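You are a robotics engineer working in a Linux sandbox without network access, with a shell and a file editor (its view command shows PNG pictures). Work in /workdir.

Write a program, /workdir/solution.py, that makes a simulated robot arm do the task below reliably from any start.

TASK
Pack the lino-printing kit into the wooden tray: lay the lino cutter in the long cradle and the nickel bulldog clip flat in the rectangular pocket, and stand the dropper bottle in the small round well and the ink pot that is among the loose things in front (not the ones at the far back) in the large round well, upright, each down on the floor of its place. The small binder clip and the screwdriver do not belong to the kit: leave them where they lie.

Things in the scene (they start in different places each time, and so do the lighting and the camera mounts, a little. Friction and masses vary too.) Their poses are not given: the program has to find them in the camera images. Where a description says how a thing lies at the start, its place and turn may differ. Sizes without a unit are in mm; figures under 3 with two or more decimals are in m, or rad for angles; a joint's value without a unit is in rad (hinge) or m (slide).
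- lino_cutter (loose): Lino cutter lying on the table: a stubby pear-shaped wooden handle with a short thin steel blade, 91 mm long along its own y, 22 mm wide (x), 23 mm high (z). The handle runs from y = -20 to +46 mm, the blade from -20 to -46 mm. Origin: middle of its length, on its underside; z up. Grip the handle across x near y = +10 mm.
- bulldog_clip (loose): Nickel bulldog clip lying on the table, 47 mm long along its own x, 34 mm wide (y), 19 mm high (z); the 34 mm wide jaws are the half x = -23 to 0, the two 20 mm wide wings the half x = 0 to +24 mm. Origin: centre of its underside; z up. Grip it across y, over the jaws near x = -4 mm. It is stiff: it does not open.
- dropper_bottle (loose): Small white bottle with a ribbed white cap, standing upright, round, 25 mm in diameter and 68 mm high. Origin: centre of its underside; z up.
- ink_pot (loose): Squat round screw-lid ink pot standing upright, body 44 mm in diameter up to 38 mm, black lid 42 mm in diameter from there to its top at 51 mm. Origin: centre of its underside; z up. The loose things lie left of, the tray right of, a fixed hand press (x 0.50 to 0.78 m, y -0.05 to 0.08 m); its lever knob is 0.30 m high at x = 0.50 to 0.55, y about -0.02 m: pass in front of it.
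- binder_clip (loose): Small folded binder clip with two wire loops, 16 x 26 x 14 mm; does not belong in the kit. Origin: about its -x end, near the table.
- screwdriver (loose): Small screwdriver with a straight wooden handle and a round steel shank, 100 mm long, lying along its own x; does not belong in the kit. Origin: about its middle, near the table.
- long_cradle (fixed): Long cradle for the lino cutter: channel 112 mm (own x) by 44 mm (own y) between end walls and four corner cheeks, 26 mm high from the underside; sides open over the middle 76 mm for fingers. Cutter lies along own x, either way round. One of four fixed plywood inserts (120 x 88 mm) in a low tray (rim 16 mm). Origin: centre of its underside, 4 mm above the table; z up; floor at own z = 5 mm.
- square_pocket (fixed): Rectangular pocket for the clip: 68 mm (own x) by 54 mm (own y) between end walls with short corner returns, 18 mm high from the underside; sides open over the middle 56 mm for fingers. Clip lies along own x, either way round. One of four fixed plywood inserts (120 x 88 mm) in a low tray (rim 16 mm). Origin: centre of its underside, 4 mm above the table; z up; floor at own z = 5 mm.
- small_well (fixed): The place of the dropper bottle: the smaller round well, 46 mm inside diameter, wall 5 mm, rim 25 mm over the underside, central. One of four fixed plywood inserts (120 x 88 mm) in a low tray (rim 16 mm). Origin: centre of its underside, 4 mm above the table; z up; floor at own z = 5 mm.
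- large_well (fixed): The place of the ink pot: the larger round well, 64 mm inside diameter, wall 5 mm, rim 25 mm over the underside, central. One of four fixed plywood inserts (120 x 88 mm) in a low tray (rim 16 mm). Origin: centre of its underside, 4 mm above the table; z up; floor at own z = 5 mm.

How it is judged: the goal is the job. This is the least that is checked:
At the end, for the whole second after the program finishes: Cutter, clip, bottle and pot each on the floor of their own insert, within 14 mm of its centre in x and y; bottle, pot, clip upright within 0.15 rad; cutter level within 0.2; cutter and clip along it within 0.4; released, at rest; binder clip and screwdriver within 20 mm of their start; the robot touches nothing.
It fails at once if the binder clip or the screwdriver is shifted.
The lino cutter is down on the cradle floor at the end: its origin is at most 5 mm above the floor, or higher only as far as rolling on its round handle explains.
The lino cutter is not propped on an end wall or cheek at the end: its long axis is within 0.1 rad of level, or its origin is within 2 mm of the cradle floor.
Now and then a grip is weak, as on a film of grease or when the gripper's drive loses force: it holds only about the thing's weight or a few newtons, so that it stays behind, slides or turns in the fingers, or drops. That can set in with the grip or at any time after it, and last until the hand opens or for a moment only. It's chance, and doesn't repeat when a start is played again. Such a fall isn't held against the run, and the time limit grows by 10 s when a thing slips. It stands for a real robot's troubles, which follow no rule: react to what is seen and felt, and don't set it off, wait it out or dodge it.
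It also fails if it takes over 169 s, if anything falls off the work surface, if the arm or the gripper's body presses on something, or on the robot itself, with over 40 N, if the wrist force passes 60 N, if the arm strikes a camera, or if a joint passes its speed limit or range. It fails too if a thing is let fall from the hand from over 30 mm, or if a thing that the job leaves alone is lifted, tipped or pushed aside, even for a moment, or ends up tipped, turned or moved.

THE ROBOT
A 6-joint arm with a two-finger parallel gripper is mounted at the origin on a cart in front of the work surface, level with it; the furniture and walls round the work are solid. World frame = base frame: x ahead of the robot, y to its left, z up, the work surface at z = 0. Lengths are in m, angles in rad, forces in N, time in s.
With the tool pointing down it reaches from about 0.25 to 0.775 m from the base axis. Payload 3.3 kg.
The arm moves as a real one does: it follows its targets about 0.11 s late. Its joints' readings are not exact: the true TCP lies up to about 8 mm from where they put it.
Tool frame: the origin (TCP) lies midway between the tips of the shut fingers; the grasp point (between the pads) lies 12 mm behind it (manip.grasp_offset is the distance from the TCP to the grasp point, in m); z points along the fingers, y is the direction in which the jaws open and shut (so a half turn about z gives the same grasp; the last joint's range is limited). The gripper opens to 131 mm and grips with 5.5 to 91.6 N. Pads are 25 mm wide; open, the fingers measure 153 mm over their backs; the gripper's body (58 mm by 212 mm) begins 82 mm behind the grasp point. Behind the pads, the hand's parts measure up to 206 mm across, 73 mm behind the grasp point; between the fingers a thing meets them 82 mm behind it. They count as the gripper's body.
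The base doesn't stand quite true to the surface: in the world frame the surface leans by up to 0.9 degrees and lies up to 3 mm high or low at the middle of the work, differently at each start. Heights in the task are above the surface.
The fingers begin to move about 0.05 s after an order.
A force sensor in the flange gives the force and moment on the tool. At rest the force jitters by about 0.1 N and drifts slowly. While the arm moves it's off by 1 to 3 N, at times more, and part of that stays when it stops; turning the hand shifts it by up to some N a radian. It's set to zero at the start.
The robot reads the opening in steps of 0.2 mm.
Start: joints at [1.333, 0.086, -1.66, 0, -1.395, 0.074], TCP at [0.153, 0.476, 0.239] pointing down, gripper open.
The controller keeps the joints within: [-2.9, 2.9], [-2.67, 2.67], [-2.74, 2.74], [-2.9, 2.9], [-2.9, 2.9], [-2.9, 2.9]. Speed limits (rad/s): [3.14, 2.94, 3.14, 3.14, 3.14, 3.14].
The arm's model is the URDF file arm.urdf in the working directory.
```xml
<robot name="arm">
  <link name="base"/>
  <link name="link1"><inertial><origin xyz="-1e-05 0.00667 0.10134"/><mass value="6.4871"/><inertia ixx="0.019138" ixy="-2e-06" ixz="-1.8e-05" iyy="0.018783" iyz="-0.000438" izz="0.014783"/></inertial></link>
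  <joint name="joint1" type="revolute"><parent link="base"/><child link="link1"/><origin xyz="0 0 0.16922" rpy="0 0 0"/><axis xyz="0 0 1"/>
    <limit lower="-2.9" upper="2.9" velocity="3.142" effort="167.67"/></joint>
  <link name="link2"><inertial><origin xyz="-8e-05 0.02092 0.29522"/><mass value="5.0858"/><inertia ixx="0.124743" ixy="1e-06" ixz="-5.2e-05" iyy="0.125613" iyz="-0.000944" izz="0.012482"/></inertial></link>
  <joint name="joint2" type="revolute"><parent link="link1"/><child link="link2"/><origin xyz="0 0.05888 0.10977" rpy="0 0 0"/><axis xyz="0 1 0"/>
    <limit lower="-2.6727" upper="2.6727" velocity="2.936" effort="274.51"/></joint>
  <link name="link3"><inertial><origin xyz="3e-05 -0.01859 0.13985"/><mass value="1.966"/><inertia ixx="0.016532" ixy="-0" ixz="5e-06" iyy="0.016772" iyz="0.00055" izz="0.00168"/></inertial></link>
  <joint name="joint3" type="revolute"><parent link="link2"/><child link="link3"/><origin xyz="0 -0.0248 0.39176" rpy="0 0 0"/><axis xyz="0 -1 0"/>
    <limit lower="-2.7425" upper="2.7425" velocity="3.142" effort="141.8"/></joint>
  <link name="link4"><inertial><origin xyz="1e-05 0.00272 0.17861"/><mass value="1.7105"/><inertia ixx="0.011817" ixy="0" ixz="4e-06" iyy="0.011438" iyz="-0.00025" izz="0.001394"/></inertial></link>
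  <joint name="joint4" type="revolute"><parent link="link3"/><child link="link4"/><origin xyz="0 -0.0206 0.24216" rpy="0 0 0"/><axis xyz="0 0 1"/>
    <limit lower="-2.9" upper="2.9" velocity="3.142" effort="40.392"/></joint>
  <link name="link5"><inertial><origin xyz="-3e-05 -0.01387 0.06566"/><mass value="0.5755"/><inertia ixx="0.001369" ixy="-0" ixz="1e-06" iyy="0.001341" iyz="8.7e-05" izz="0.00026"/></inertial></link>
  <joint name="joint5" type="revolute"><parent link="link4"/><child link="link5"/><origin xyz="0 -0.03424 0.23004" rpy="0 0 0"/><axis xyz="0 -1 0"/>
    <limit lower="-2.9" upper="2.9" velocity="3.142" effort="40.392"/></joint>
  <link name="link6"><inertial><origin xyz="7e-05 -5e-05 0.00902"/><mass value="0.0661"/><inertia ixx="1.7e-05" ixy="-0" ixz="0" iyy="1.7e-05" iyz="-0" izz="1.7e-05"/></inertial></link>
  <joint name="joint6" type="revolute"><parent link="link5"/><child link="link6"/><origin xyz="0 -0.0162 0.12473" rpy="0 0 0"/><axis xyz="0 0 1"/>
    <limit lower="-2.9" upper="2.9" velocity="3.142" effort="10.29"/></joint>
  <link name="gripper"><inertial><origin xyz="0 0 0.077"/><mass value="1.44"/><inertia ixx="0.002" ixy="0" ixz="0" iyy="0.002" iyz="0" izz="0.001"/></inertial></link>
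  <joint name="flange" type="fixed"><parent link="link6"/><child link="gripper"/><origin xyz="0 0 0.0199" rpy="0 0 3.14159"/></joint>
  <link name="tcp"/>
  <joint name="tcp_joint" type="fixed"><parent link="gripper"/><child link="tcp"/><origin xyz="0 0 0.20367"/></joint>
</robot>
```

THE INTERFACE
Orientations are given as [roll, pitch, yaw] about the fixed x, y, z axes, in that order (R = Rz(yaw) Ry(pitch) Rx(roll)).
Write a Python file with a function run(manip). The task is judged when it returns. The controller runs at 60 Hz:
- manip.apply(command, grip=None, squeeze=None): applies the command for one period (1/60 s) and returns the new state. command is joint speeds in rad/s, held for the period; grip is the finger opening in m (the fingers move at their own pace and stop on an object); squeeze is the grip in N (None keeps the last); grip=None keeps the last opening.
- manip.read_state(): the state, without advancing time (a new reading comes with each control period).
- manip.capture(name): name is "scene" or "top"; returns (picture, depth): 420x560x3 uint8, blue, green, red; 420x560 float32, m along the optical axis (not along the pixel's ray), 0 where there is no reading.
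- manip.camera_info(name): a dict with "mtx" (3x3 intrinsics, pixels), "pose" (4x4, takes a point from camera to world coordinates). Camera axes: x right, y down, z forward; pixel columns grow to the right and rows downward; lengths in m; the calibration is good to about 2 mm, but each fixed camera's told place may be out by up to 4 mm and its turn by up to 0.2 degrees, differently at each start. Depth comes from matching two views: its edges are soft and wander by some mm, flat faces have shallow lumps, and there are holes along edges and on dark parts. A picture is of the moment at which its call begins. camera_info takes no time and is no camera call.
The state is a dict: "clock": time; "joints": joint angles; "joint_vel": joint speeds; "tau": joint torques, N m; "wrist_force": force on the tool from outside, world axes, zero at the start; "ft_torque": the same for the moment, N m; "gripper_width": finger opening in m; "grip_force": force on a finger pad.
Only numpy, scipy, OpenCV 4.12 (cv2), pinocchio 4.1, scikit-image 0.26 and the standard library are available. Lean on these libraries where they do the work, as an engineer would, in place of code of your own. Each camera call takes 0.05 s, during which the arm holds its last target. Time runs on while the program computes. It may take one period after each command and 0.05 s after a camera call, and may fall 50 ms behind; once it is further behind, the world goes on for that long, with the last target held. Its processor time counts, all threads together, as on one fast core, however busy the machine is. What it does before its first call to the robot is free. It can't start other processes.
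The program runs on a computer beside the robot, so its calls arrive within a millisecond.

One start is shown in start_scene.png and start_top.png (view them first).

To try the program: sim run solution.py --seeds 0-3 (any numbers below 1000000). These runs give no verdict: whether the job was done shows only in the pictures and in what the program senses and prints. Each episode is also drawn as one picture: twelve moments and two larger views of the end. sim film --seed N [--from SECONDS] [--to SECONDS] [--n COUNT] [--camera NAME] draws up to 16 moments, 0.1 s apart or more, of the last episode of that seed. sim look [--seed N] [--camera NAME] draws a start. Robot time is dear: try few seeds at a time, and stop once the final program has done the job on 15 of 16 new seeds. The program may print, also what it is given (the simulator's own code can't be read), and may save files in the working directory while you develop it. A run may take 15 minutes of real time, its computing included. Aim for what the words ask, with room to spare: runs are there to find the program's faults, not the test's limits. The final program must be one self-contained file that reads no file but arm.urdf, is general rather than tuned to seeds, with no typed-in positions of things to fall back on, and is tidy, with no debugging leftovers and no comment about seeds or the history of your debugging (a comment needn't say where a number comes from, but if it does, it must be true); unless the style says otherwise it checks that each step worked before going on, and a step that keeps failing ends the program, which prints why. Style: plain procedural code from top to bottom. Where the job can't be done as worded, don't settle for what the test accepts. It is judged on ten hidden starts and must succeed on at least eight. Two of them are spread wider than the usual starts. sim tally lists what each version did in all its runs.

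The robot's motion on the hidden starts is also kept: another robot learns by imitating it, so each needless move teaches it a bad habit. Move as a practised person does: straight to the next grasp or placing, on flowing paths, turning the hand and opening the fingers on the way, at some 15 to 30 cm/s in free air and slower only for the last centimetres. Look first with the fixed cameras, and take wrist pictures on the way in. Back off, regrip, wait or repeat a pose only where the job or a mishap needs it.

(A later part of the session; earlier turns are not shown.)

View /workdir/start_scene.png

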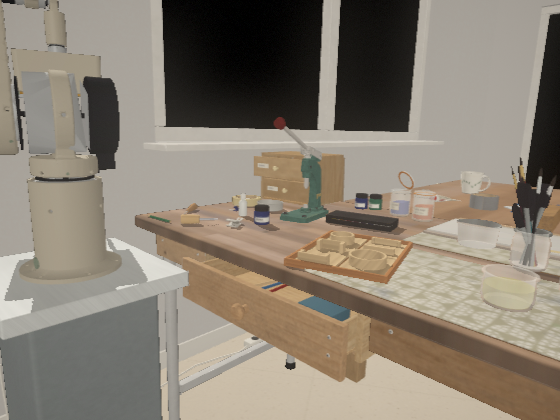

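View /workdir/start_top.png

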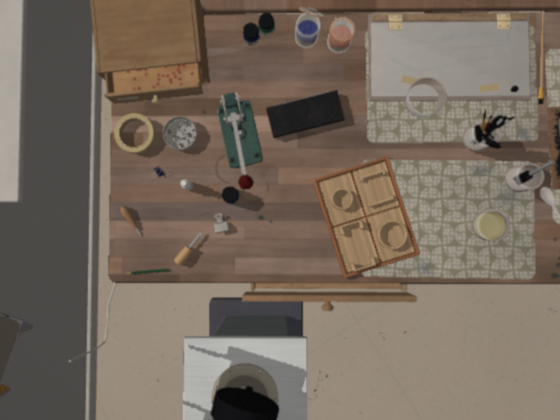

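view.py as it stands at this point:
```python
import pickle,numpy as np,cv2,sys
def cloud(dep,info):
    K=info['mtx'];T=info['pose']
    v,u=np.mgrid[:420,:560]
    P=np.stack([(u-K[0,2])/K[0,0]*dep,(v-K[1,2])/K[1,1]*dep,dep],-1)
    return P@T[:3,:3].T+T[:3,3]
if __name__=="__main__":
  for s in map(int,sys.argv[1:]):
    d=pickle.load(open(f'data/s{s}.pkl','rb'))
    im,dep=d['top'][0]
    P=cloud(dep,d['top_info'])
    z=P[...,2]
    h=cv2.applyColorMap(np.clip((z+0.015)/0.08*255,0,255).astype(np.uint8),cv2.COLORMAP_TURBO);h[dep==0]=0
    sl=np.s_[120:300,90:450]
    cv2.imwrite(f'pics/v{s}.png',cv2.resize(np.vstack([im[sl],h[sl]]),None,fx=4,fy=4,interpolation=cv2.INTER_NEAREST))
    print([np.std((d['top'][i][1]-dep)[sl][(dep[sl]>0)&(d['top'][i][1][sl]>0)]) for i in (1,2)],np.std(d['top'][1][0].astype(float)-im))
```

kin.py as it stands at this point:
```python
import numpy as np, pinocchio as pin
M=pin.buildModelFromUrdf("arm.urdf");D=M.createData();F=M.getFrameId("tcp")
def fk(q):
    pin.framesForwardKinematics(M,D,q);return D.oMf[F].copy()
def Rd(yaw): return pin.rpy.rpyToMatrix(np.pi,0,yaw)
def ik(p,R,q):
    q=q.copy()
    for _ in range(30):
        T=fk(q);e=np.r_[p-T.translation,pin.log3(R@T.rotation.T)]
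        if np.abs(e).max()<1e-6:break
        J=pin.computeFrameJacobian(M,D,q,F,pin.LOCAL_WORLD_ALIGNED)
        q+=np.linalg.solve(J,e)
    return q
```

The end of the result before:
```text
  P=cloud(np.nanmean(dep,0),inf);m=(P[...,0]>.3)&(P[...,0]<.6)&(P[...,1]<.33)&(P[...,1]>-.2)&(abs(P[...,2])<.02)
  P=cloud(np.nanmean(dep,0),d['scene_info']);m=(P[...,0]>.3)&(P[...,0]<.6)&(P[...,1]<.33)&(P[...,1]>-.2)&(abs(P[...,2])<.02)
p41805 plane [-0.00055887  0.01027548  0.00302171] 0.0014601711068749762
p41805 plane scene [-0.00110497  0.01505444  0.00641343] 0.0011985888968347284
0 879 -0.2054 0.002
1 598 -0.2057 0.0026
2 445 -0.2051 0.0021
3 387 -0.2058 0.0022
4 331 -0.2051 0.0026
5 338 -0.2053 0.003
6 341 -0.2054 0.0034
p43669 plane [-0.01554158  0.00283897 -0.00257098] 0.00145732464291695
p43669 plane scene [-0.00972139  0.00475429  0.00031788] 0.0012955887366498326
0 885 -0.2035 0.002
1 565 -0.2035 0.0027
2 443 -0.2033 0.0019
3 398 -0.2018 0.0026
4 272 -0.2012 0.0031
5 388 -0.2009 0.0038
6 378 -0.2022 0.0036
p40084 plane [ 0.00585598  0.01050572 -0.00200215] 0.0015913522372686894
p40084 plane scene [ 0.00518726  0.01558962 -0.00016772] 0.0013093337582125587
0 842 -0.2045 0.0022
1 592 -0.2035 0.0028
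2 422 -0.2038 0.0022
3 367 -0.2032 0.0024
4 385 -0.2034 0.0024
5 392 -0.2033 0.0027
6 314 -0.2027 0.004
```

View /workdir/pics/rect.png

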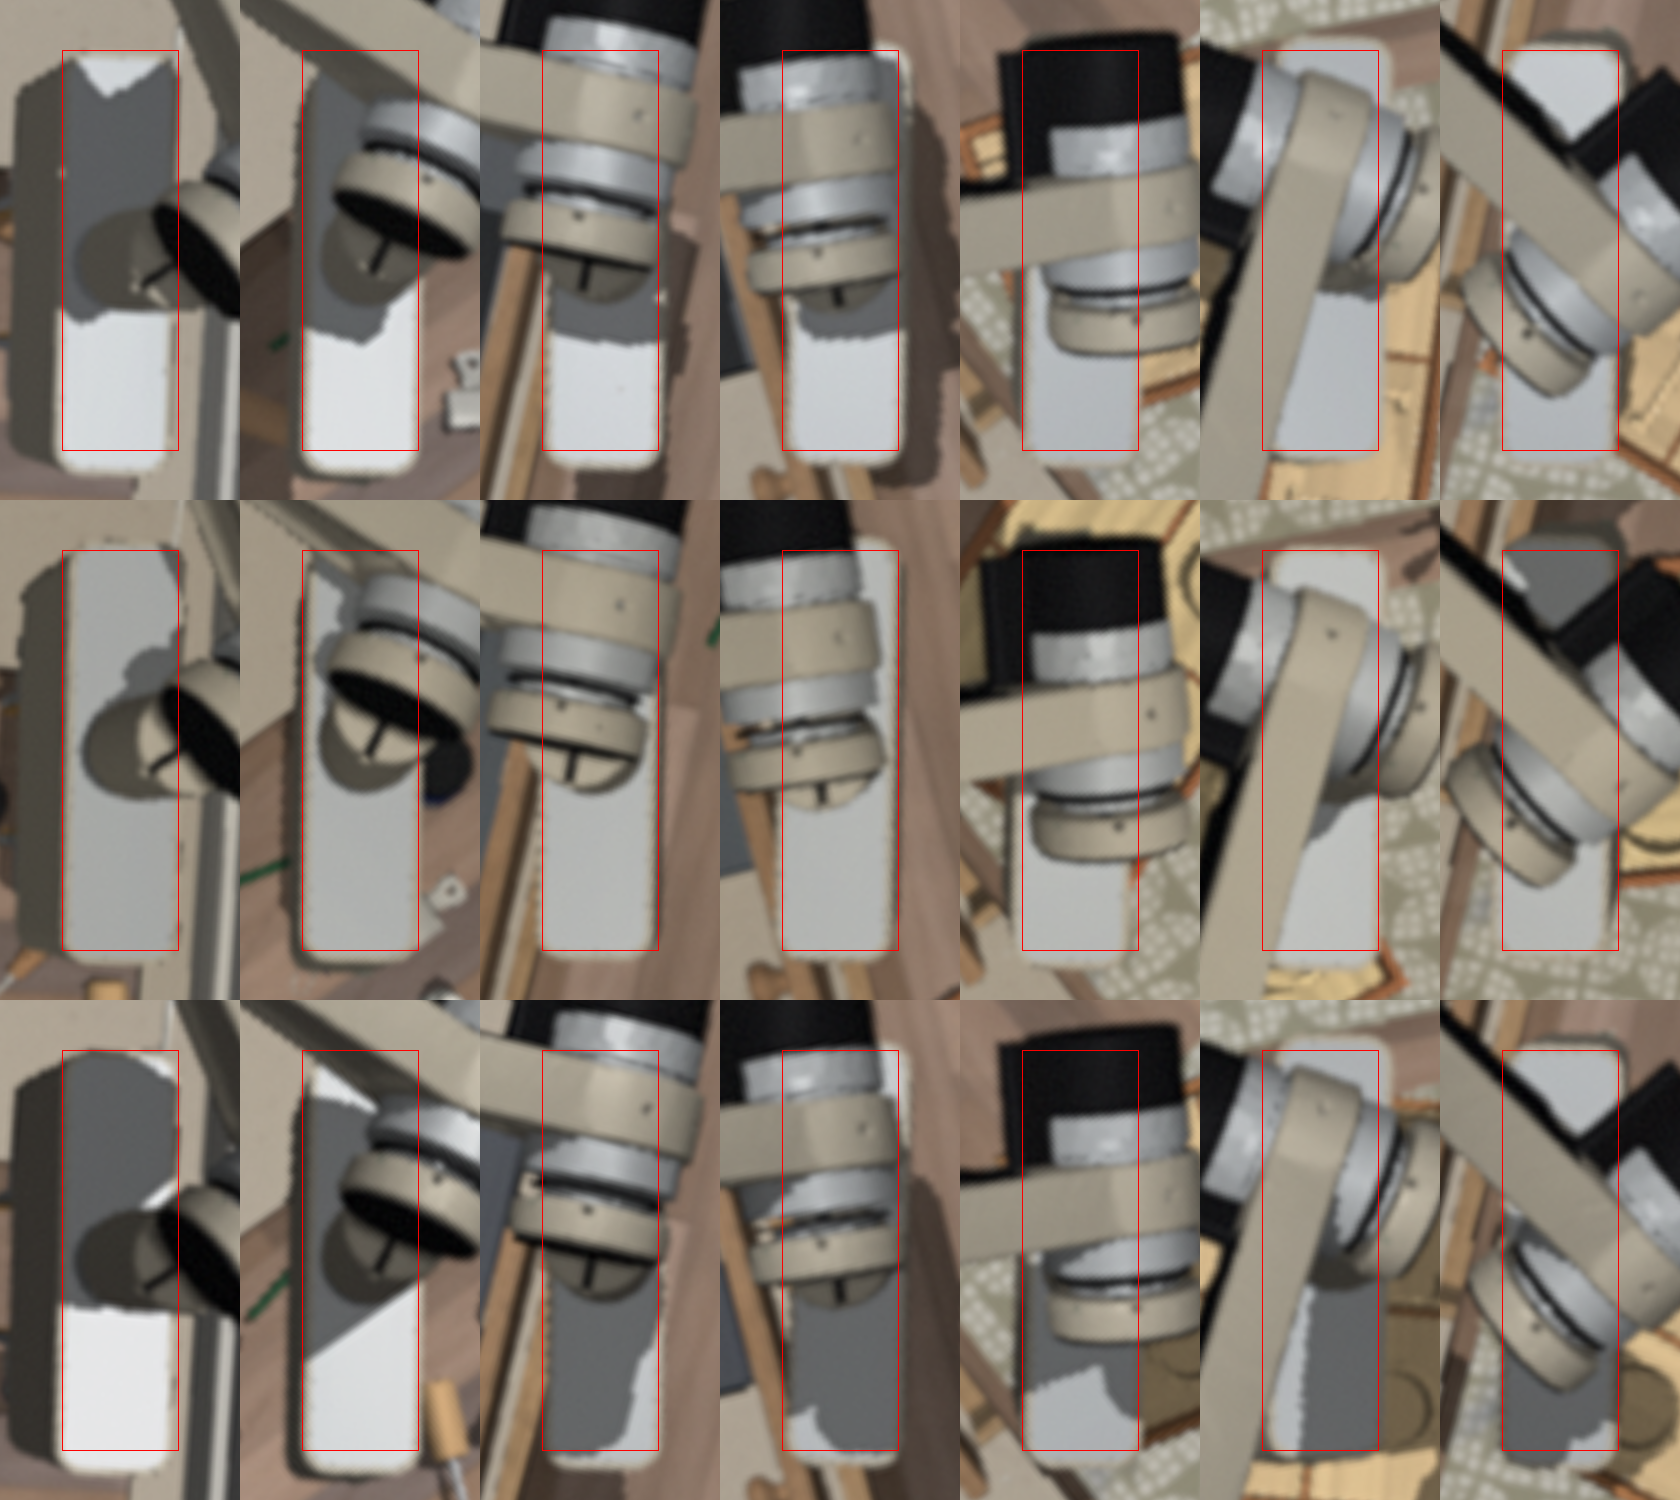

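```bash
cd /workdir; cat > v5.py <<'E'
from view import *
from kin import *
import warnings;warnings.simplefilter('ignore')
d=pickle.load(open('data/p43669.pkl','rb'))
for i in range(0,420,8):
    q,s=d['log'][i];print(i,round(s['clock'],3),np.round(1e3*(fk(q).translation-fk(s['joints']).translation),1),s['wrist_force'].round(1),s['ft_torque'].round(2),round(s['gripper_width'],4))
out=[]
for tag in ('p41805','p43669','p40084'):
  d=pickle.load(open(f'data/{tag}.pkl','rb'));inf=d['top_info'];Ti=np.linalg.inv(inf['pose'])
  dep=np.array([x[1] for x in d['top']]);dep[dep==0]=np.nan
  P=cloud(np.nanmean(dep,0),inf);m=(P[...,0]>.3)&(P[...,0]<.6)&(P[...,1]<.33)&(P[...,1]>-.5)&(abs(P[...,2])<.02)
  A=np.c_[P[m][:,:2],np.ones(m.sum())];z=P[m][:,2];k=np.ones(len(z),bool)
  for _ in range(6): c=np.linalg.lstsq(A[k],z[k])[0];k=abs(A@c-z)<.003
  h=P[...,2]-P[...,0]*c[0]-P[...,1]*c[1]-c[2]
  hh=cv2.applyColorMap(np.clip((h+0.005)/0.04*255,0,255).astype(np.uint8),cv2.COLORMAP_TURBO);hh[np.isnan(h)]=0
  out.append(cv2.resize(hh[110:300,80:480],None,fx=3,fy=3,interpolation=cv2.INTER_NEAREST))
  for nm,mm in dict(knob=(h>.27)&(P[...,0]>.4)&(P[...,0]<.7)&(abs(P[...,1])<.1),sill=(h>.15)&(P[...,1]>.38)&(P[...,0]>.1),mug=(h>.08)&(P[...,1]<-.3)&(P[...,0]<.8)&(P[...,0]>.2)).items():
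      print(nm,P[mm].min(0),P[mm].max(0))
cv2.imwrite('pics/hm.png',np.vstack(out))
E
python v5.py
```

View /workdir/pics/hm.png

```text
0 0.617 [ 0. -0. -0.] [ 0.  -0.1  0.1] [ 0.   -0.   -0.01] 0.1312
8 0.75 [ 1.  -1.1 -0.7] [-0.   0.4 -0.4] [-0.01  0.   -0.  ] 0.1168
16 0.883 [ 4.7 -6.  -4.7] [-0.7  1.1  0.4] [0.05 0.05 0.  ] 0.0867
24 1.017 [  8.8 -10.8  -7.3] [-0.4  0.6  0.8] [ 0.05  0.06 -0.  ] 0.0711
32 1.15 [ 13.3 -15.1  -9.7] [-1.1  0.7 -0.5] [ 0.04  0.05 -0.  ] 0.0701
40 1.283 [ 17.3 -19.7 -12.6] [-0.1  1.4  0.8] [0.04 0.04 0.01] 0.0701
48 1.417 [ 20.1 -22.9 -14.7] [0.6 1.1 0.1] [0.03 0.02 0.01] 0.0701
56 1.55 [ 21.4 -24.4 -15.7] [0.3 1.4 0.3] [0.02 0.01 0.01] 0.0701
64 1.683 [ 21.  -23.8 -15.4] [0.2 0.9 0. ] [-0.01 -0.    0.  ] 0.0701
72 1.817 [ 18.5 -21.7 -15.5] [1.  1.3 0.5] [-0.03 -0.03 -0.  ] 0.0701
80 1.95 [ 14.5 -18.1 -14.3] [ 2.   1.3 -0.5] [-0.03 -0.04  0.01] 0.0701
88 2.083 [ 10.  -12.9 -11. ] [ 1.9  1.7 -0.3] [-0.05 -0.03 -0.01] 0.0701
96 2.217 [ 5.3 -7.6 -7.7] [ 1.8  0.7 -0.5] [-0.04 -0.04 -0.01] 0.0701
104 2.35 [ 1.3 -3.2 -4.7] [ 1.7  1.2 -0. ] [-0.02 -0.05 -0.01] 0.0701
112 2.483 [-0.4 -1.  -2.2] [ 1.1  1.6 -0.3] [-0.01 -0.02 -0.01] 0.0701
120 2.617 [-0.4 -0.7 -1.3] [1.1 1.6 0.3] [ 0.01 -0.   -0.01] 0.0701
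128 2.75 [-0.3 -0.6 -0.9] [1.2 1.5 0.1] [ 0.02 -0.01 -0.  ] 0.0701
136 3.283 [-0.3 -0.3 -0.4] [1.  1.8 0.2] [ 0.02  0.01 -0.  ] 0.0701
144 3.417 [-0.3 -3.3 -0.1] [1.4 2.4 0.7] [ 0.05 -0.   -0.01] 0.0544
152 3.55 [ 0.4 -9.9  2. ] [ 1.2  2.7 -0.4] [ 0.07 -0.01 -0.01] 0.0502
160 3.683 [  0.6 -16.3   2.4] [ 0.7  1.8 -1. ] [ 0.07 -0.01 -0.01] 0.0501
168 3.817 [  0.6 -18.7   2.1] [ 1.2  0.8 -0.5] [ 0.03 -0.    0.01] 0.0501
176 3.95 [  0.5 -16.    1.9] [-1.3 -0.5 -1.6] [-0.03  0.    0.01] 0.0501
184 4.083 [ 0.2 -9.3  1.7] [-0.8 -0.9 -0. ] [-0.07  0.    0.  ] 0.0501
192 4.217 [-0.1 -2.3  1.6] [-1.2 -1.4 -0.2] [-0.06  0.02  0.  ] 0.0501
200 4.35 [-0.5 -0.3  1. ] [-1.6  0.   0.2] [-0.    0.    0.01] 0.0501
208 4.483 [-0.7 -0.4  0.5] [-1.4 -0.3 -0.2] [-0.02  0.01  0.01] 0.0501
216 4.617 [-0.9 -0.5  0.1] [-1.3 -0.4 -0.2] [-0.    0.02  0.01] 0.0501
224 5.15 [-0.6 -1.6 -0.3] [-1.2 -0.3  0.2] [0.   0.01 0.  ] 0.0551
232 5.283 [ -2.6 -11.7  -0.5] [-1.2  0.9 -0.4] [ 0.12 -0.01  0.02] 0.083
240 5.417 [ -4.5 -23.8  -0.2] [-1.1  0.8 -1. ] [0.11 0.   0.03] 0.1139
248 5.55 [ -5.9 -31.7  -0.2] [-1.2  0.1  0.6] [0.06 0.   0.03] 0.129
256 5.683 [ -5.8 -31.2  -0.5] [-2.7 -0.5 -0.7] [-0.02  0.02  0.01] 0.1299
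264 5.817 [ -4.3 -22.3  -0.8] [-4.1 -1.2 -0.6] [-0.1   0.03 -0.02] 0.13
272 5.95 [-1.9 -9.4 -0.8] [-4.9 -1.4 -0.5] [-0.12  0.05 -0.02] 0.13
280 6.083 [-0.4 -0.6 -0.7] [-3.8 -1.2  0.3] [-0.07  0.04 -0.03] 0.13
288 6.217 [-0.4  0.2 -0.7] [-4.3 -0.  -0.2] [ 0.    0.02 -0.01] 0.13
296 6.35 [-0.4  0.2 -0.7] [-4.3 -0.2 -0.4] [ 0.01  0.02 -0.  ] 0.13
304 6.883 [-0.4  0.2 -0.7] [-4.4  0.2 -0.1] [ 0.01  0.03 -0.01] 0.13
312 7.017 [-0.3 -1.9 -3.3] [-3.9  0.2  0.3] [ 0.04  0.02 -0.01] 0.1121
320 7.15 [-0.3 -6.5 -9.7] [-4.2  1.1  1.1] [ 0.04  0.01 -0.01] 0.0816
328 7.283 [ -0.5 -10.2 -14.4] [-4.5 -0.5  0.4] [ 0.03  0.02 -0.01] 0.0504
336 7.417 [ -0.2 -11.6 -16.1] [-5.2  0.   0.1] [ 0.01  0.02 -0.02] 0.0316
344 7.55 [  0.4  -9.8 -13.5] [-5.6 -0.5  0. ] [-0.02  0.03 -0.04] 0.0301
352 7.683 [ 1.1 -5.8 -7.6] [-5.6 -0.7  0. ] [-0.03  0.02 -0.05] 0.0301
360 7.817 [ 1.2 -1.5 -1.7] [-6.3  0.5  0.3] [-0.03  0.03 -0.04] 0.0301
368 7.95 [ 0.2 -0.  -0.3] [-5.5  0.6  0.3] [ 0.01  0.01 -0.03] 0.0301
376 8.083 [-0.2  0.1 -0.3] [-5.7  0.8  0.5] [ 0.01  0.02 -0.04] 0.0301
384 8.217 [-0.4  0.1 -0.3] [-5.7  1.1  0.1] [ 0.    0.03 -0.03] 0.0301
392 8.75 [ 0.1 -0.7  0.1] [-5.7  1.   0.4] [ 0.01  0.02 -0.05] 0.0351
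400 8.883 [ 3.3 -7.   2.4] [-6.6  1.7 -0.1] [ 0.08  0.07 -0.04] 0.0444
408 9.017 [  5.7 -16.5   4.9] [-6.6  1.6 -0.9] [ 0.1   0.08 -0.05] 0.045
416 9.15 [  7.8 -25.4   6.9] [-6.   2.3  0.3] [ 0.08  0.05 -0.04] 0.045
knob [ 0.51609035 -0.03093015  0.27348081] [ 0.54535483 -0.0054311   0.29796343]
sill [0.10032795 0.41922927 0.15720175] [0.97420854 0.55340717 0.40863055]
mug [ 0.57848376 -0.75576769  0.07808138] [ 0.71810435 -0.55384812  0.17982657]
knob [ 0.51613166 -0.0251772   0.26702103] [ 5.42514177e-01 -4.92798855e-05  2.91478246e-01]
sill [0.13736351 0.42268868 0.14175608] [0.95640283 0.53324126 0.3816599 ]
mug [ 0.57470618 -0.74874746  0.07615535] [ 0.71808064 -0.54872128  0.17594887]
knob [ 0.51850351 -0.03123278  0.27058844] [ 0.54330598 -0.00773425  0.29358376]
sill [0.10029337 0.41975078 0.15194113] [0.99627103 0.55372785 0.41601745]
mug [ 0.58806738 -0.75235191  0.07849084] [ 0.71049003 -0.55700254  0.17309543]
```

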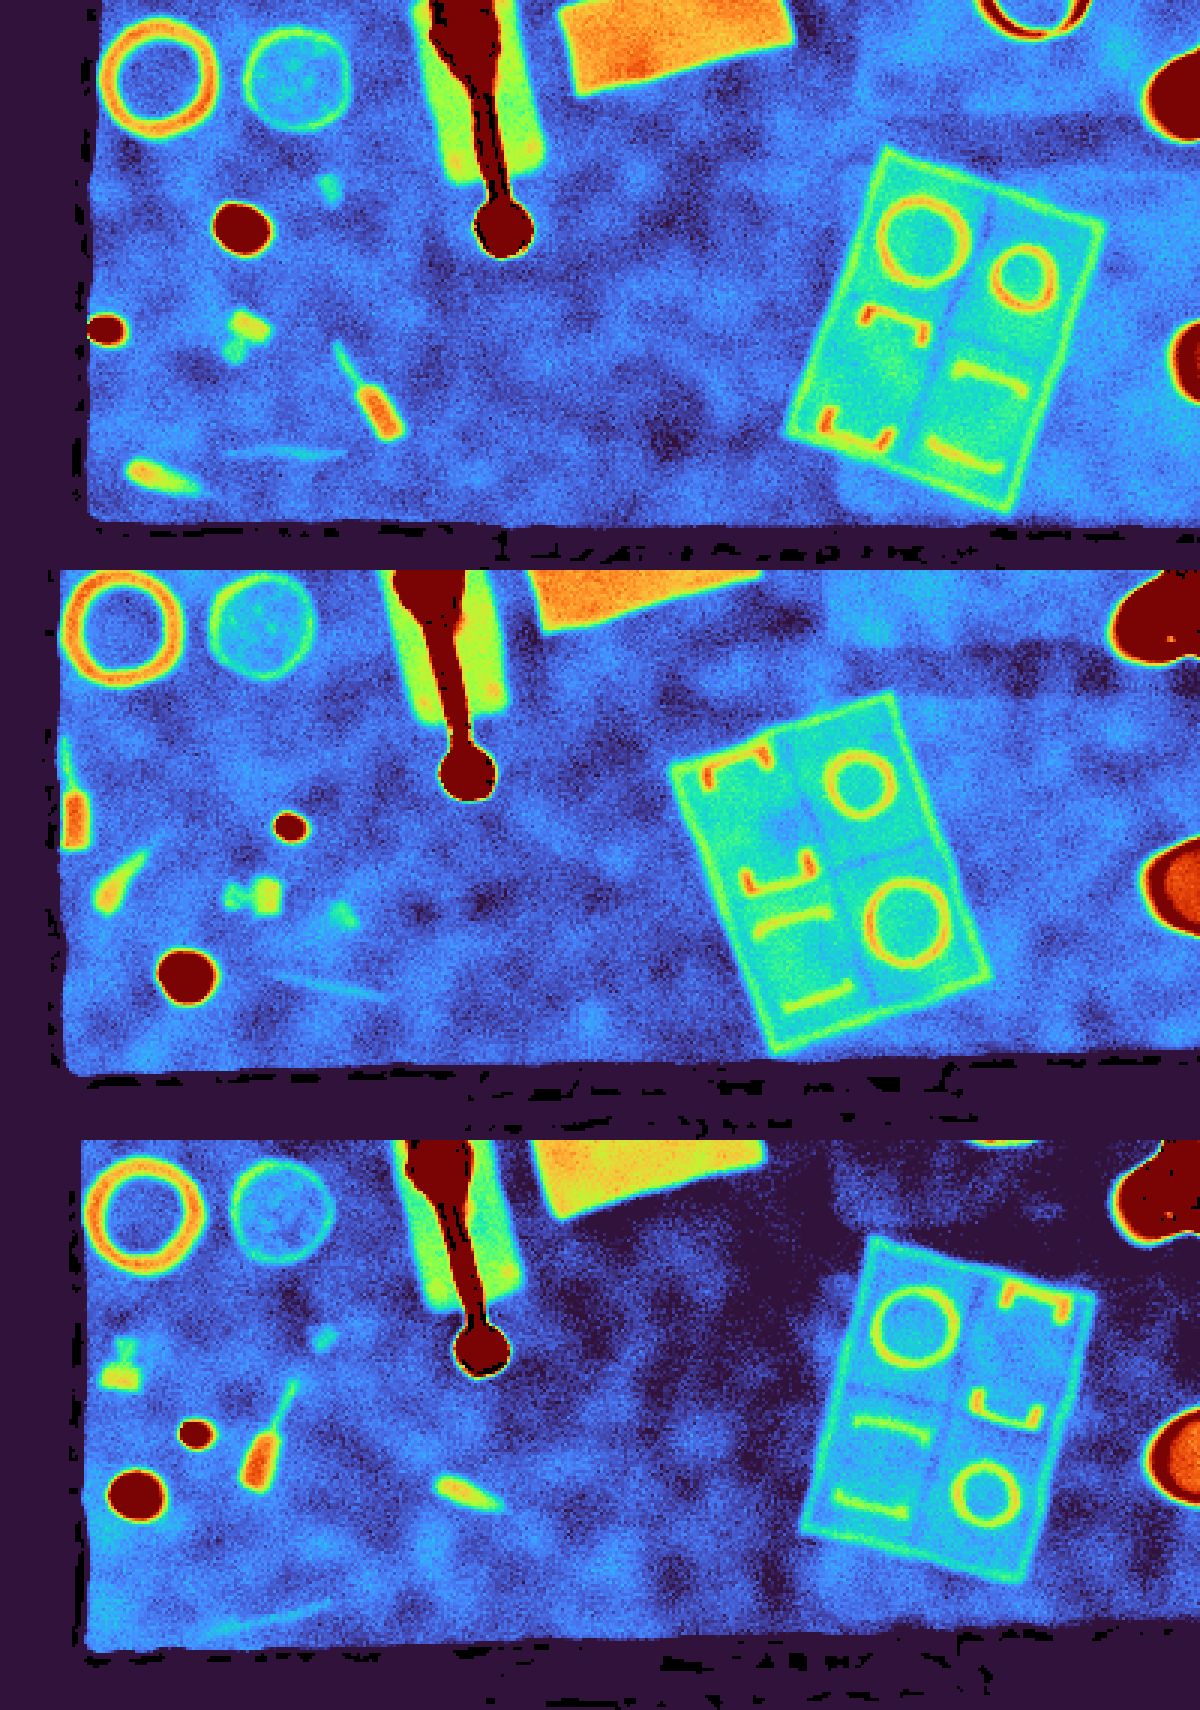

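```bash
cd /workdir; cat > v6.py <<'E'
from view import *
from scipy import ndimage as ni
import warnings;warnings.simplefilter('ignore')
def ortho(img,inf,X,Y,Z):
    Ti=np.linalg.inv(inf['pose']);C=(np.stack([X,Y,Z+0*X],-1)@Ti[:3,:3].T+Ti[:3,3])@inf['mtx'].T
    return cv2.remap(img,(C[...,:2]/C[...,2:]).astype(np.float32),None,cv2.INTER_CUBIC)
rows=[];sc=[]
for s in (1,3,4,7,8,10):
    d=pickle.load(open(f'data/s{s}.pkl','rb'));inf=d['top_info']
    dep=np.array([x[1] for x in d['top']]);dep[dep==0]=np.nan
    im=np.mean([x[0] for x in d['top']],0).astype(np.uint8)
    P=cloud(np.nanmean(dep,0),inf);m=(P[...,0]>.3)&(P[...,0]<.6)&(P[...,1]<.33)&(P[...,1]>-.2)&(abs(P[...,2])<.02)
    A=np.c_[P[m][:,:2],np.ones(m.sum())];z=P[m][:,2];k=np.ones(len(z),bool)
    for t in (.008,.006,.004,.003,.003): c=np.linalg.lstsq(A[k],z[k])[0];k=abs(A@c-z)<t
    h=np.nan_to_num(P[...,2]-P[...,0]*c[0]-P[...,1]*c[1]-c[2]).astype(np.float32)
    lab,n=ni.label((cv2.GaussianBlur(h,(0,0),.8)>.006)&(P[...,0]>.27)&(P[...,0]<.58)&(P[...,1]>-.05)&(P[...,1]<.39)&(h<.1))
    r=[]
    for i in range(1,n+1):
        m=lab==i
        if not 55<m.sum()<400:continue
        p=P[m].mean(0);w,v=np.linalg.eigh(np.cov(P[m][:,:2].T));a=v[:,1];hm=np.percentile(h[m],90)
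        if hm>.04:
            S=d['scene_info'];dirn=p[:2]-S['pose'][:2,3];dirn/=np.linalg.norm(dirn)
            zz,uu=np.mgrid[.085:-.015:-.0005,-.04:.04:.0005]
            o=ortho(np.mean([x[0] for x in d['scene']],0).astype(np.uint8),S,p[0]+uu*dirn[1],p[1]-uu*dirn[0],zz)
            o[::20,:8]=0;sc.append(o);continue
        u,vv=np.mgrid[-.07:.07:.0005,-.04:.04:.0005]
        o=ortho(im,inf,p[0]+u*a[0]-vv*a[1],p[1]+u*a[1]+vv*a[0],.012+np.r_[p[:2],1]@c)
        o[::20,:8]=0;o[:8,::20]=0;r.append(o)
    r=(r+[r[0]*0]*4)[:4];rows.append(np.hstack(r))
a=np.vstack([np.hstack(rows[:3]),np.hstack(rows[3:])]);b=np.hstack((sc+[sc[0]*0]*12)[:12])
cv2.imwrite('pics/shape.png',np.vstack([a,b]))
E
python v6.py
```

View /workdir/pics/shape.png

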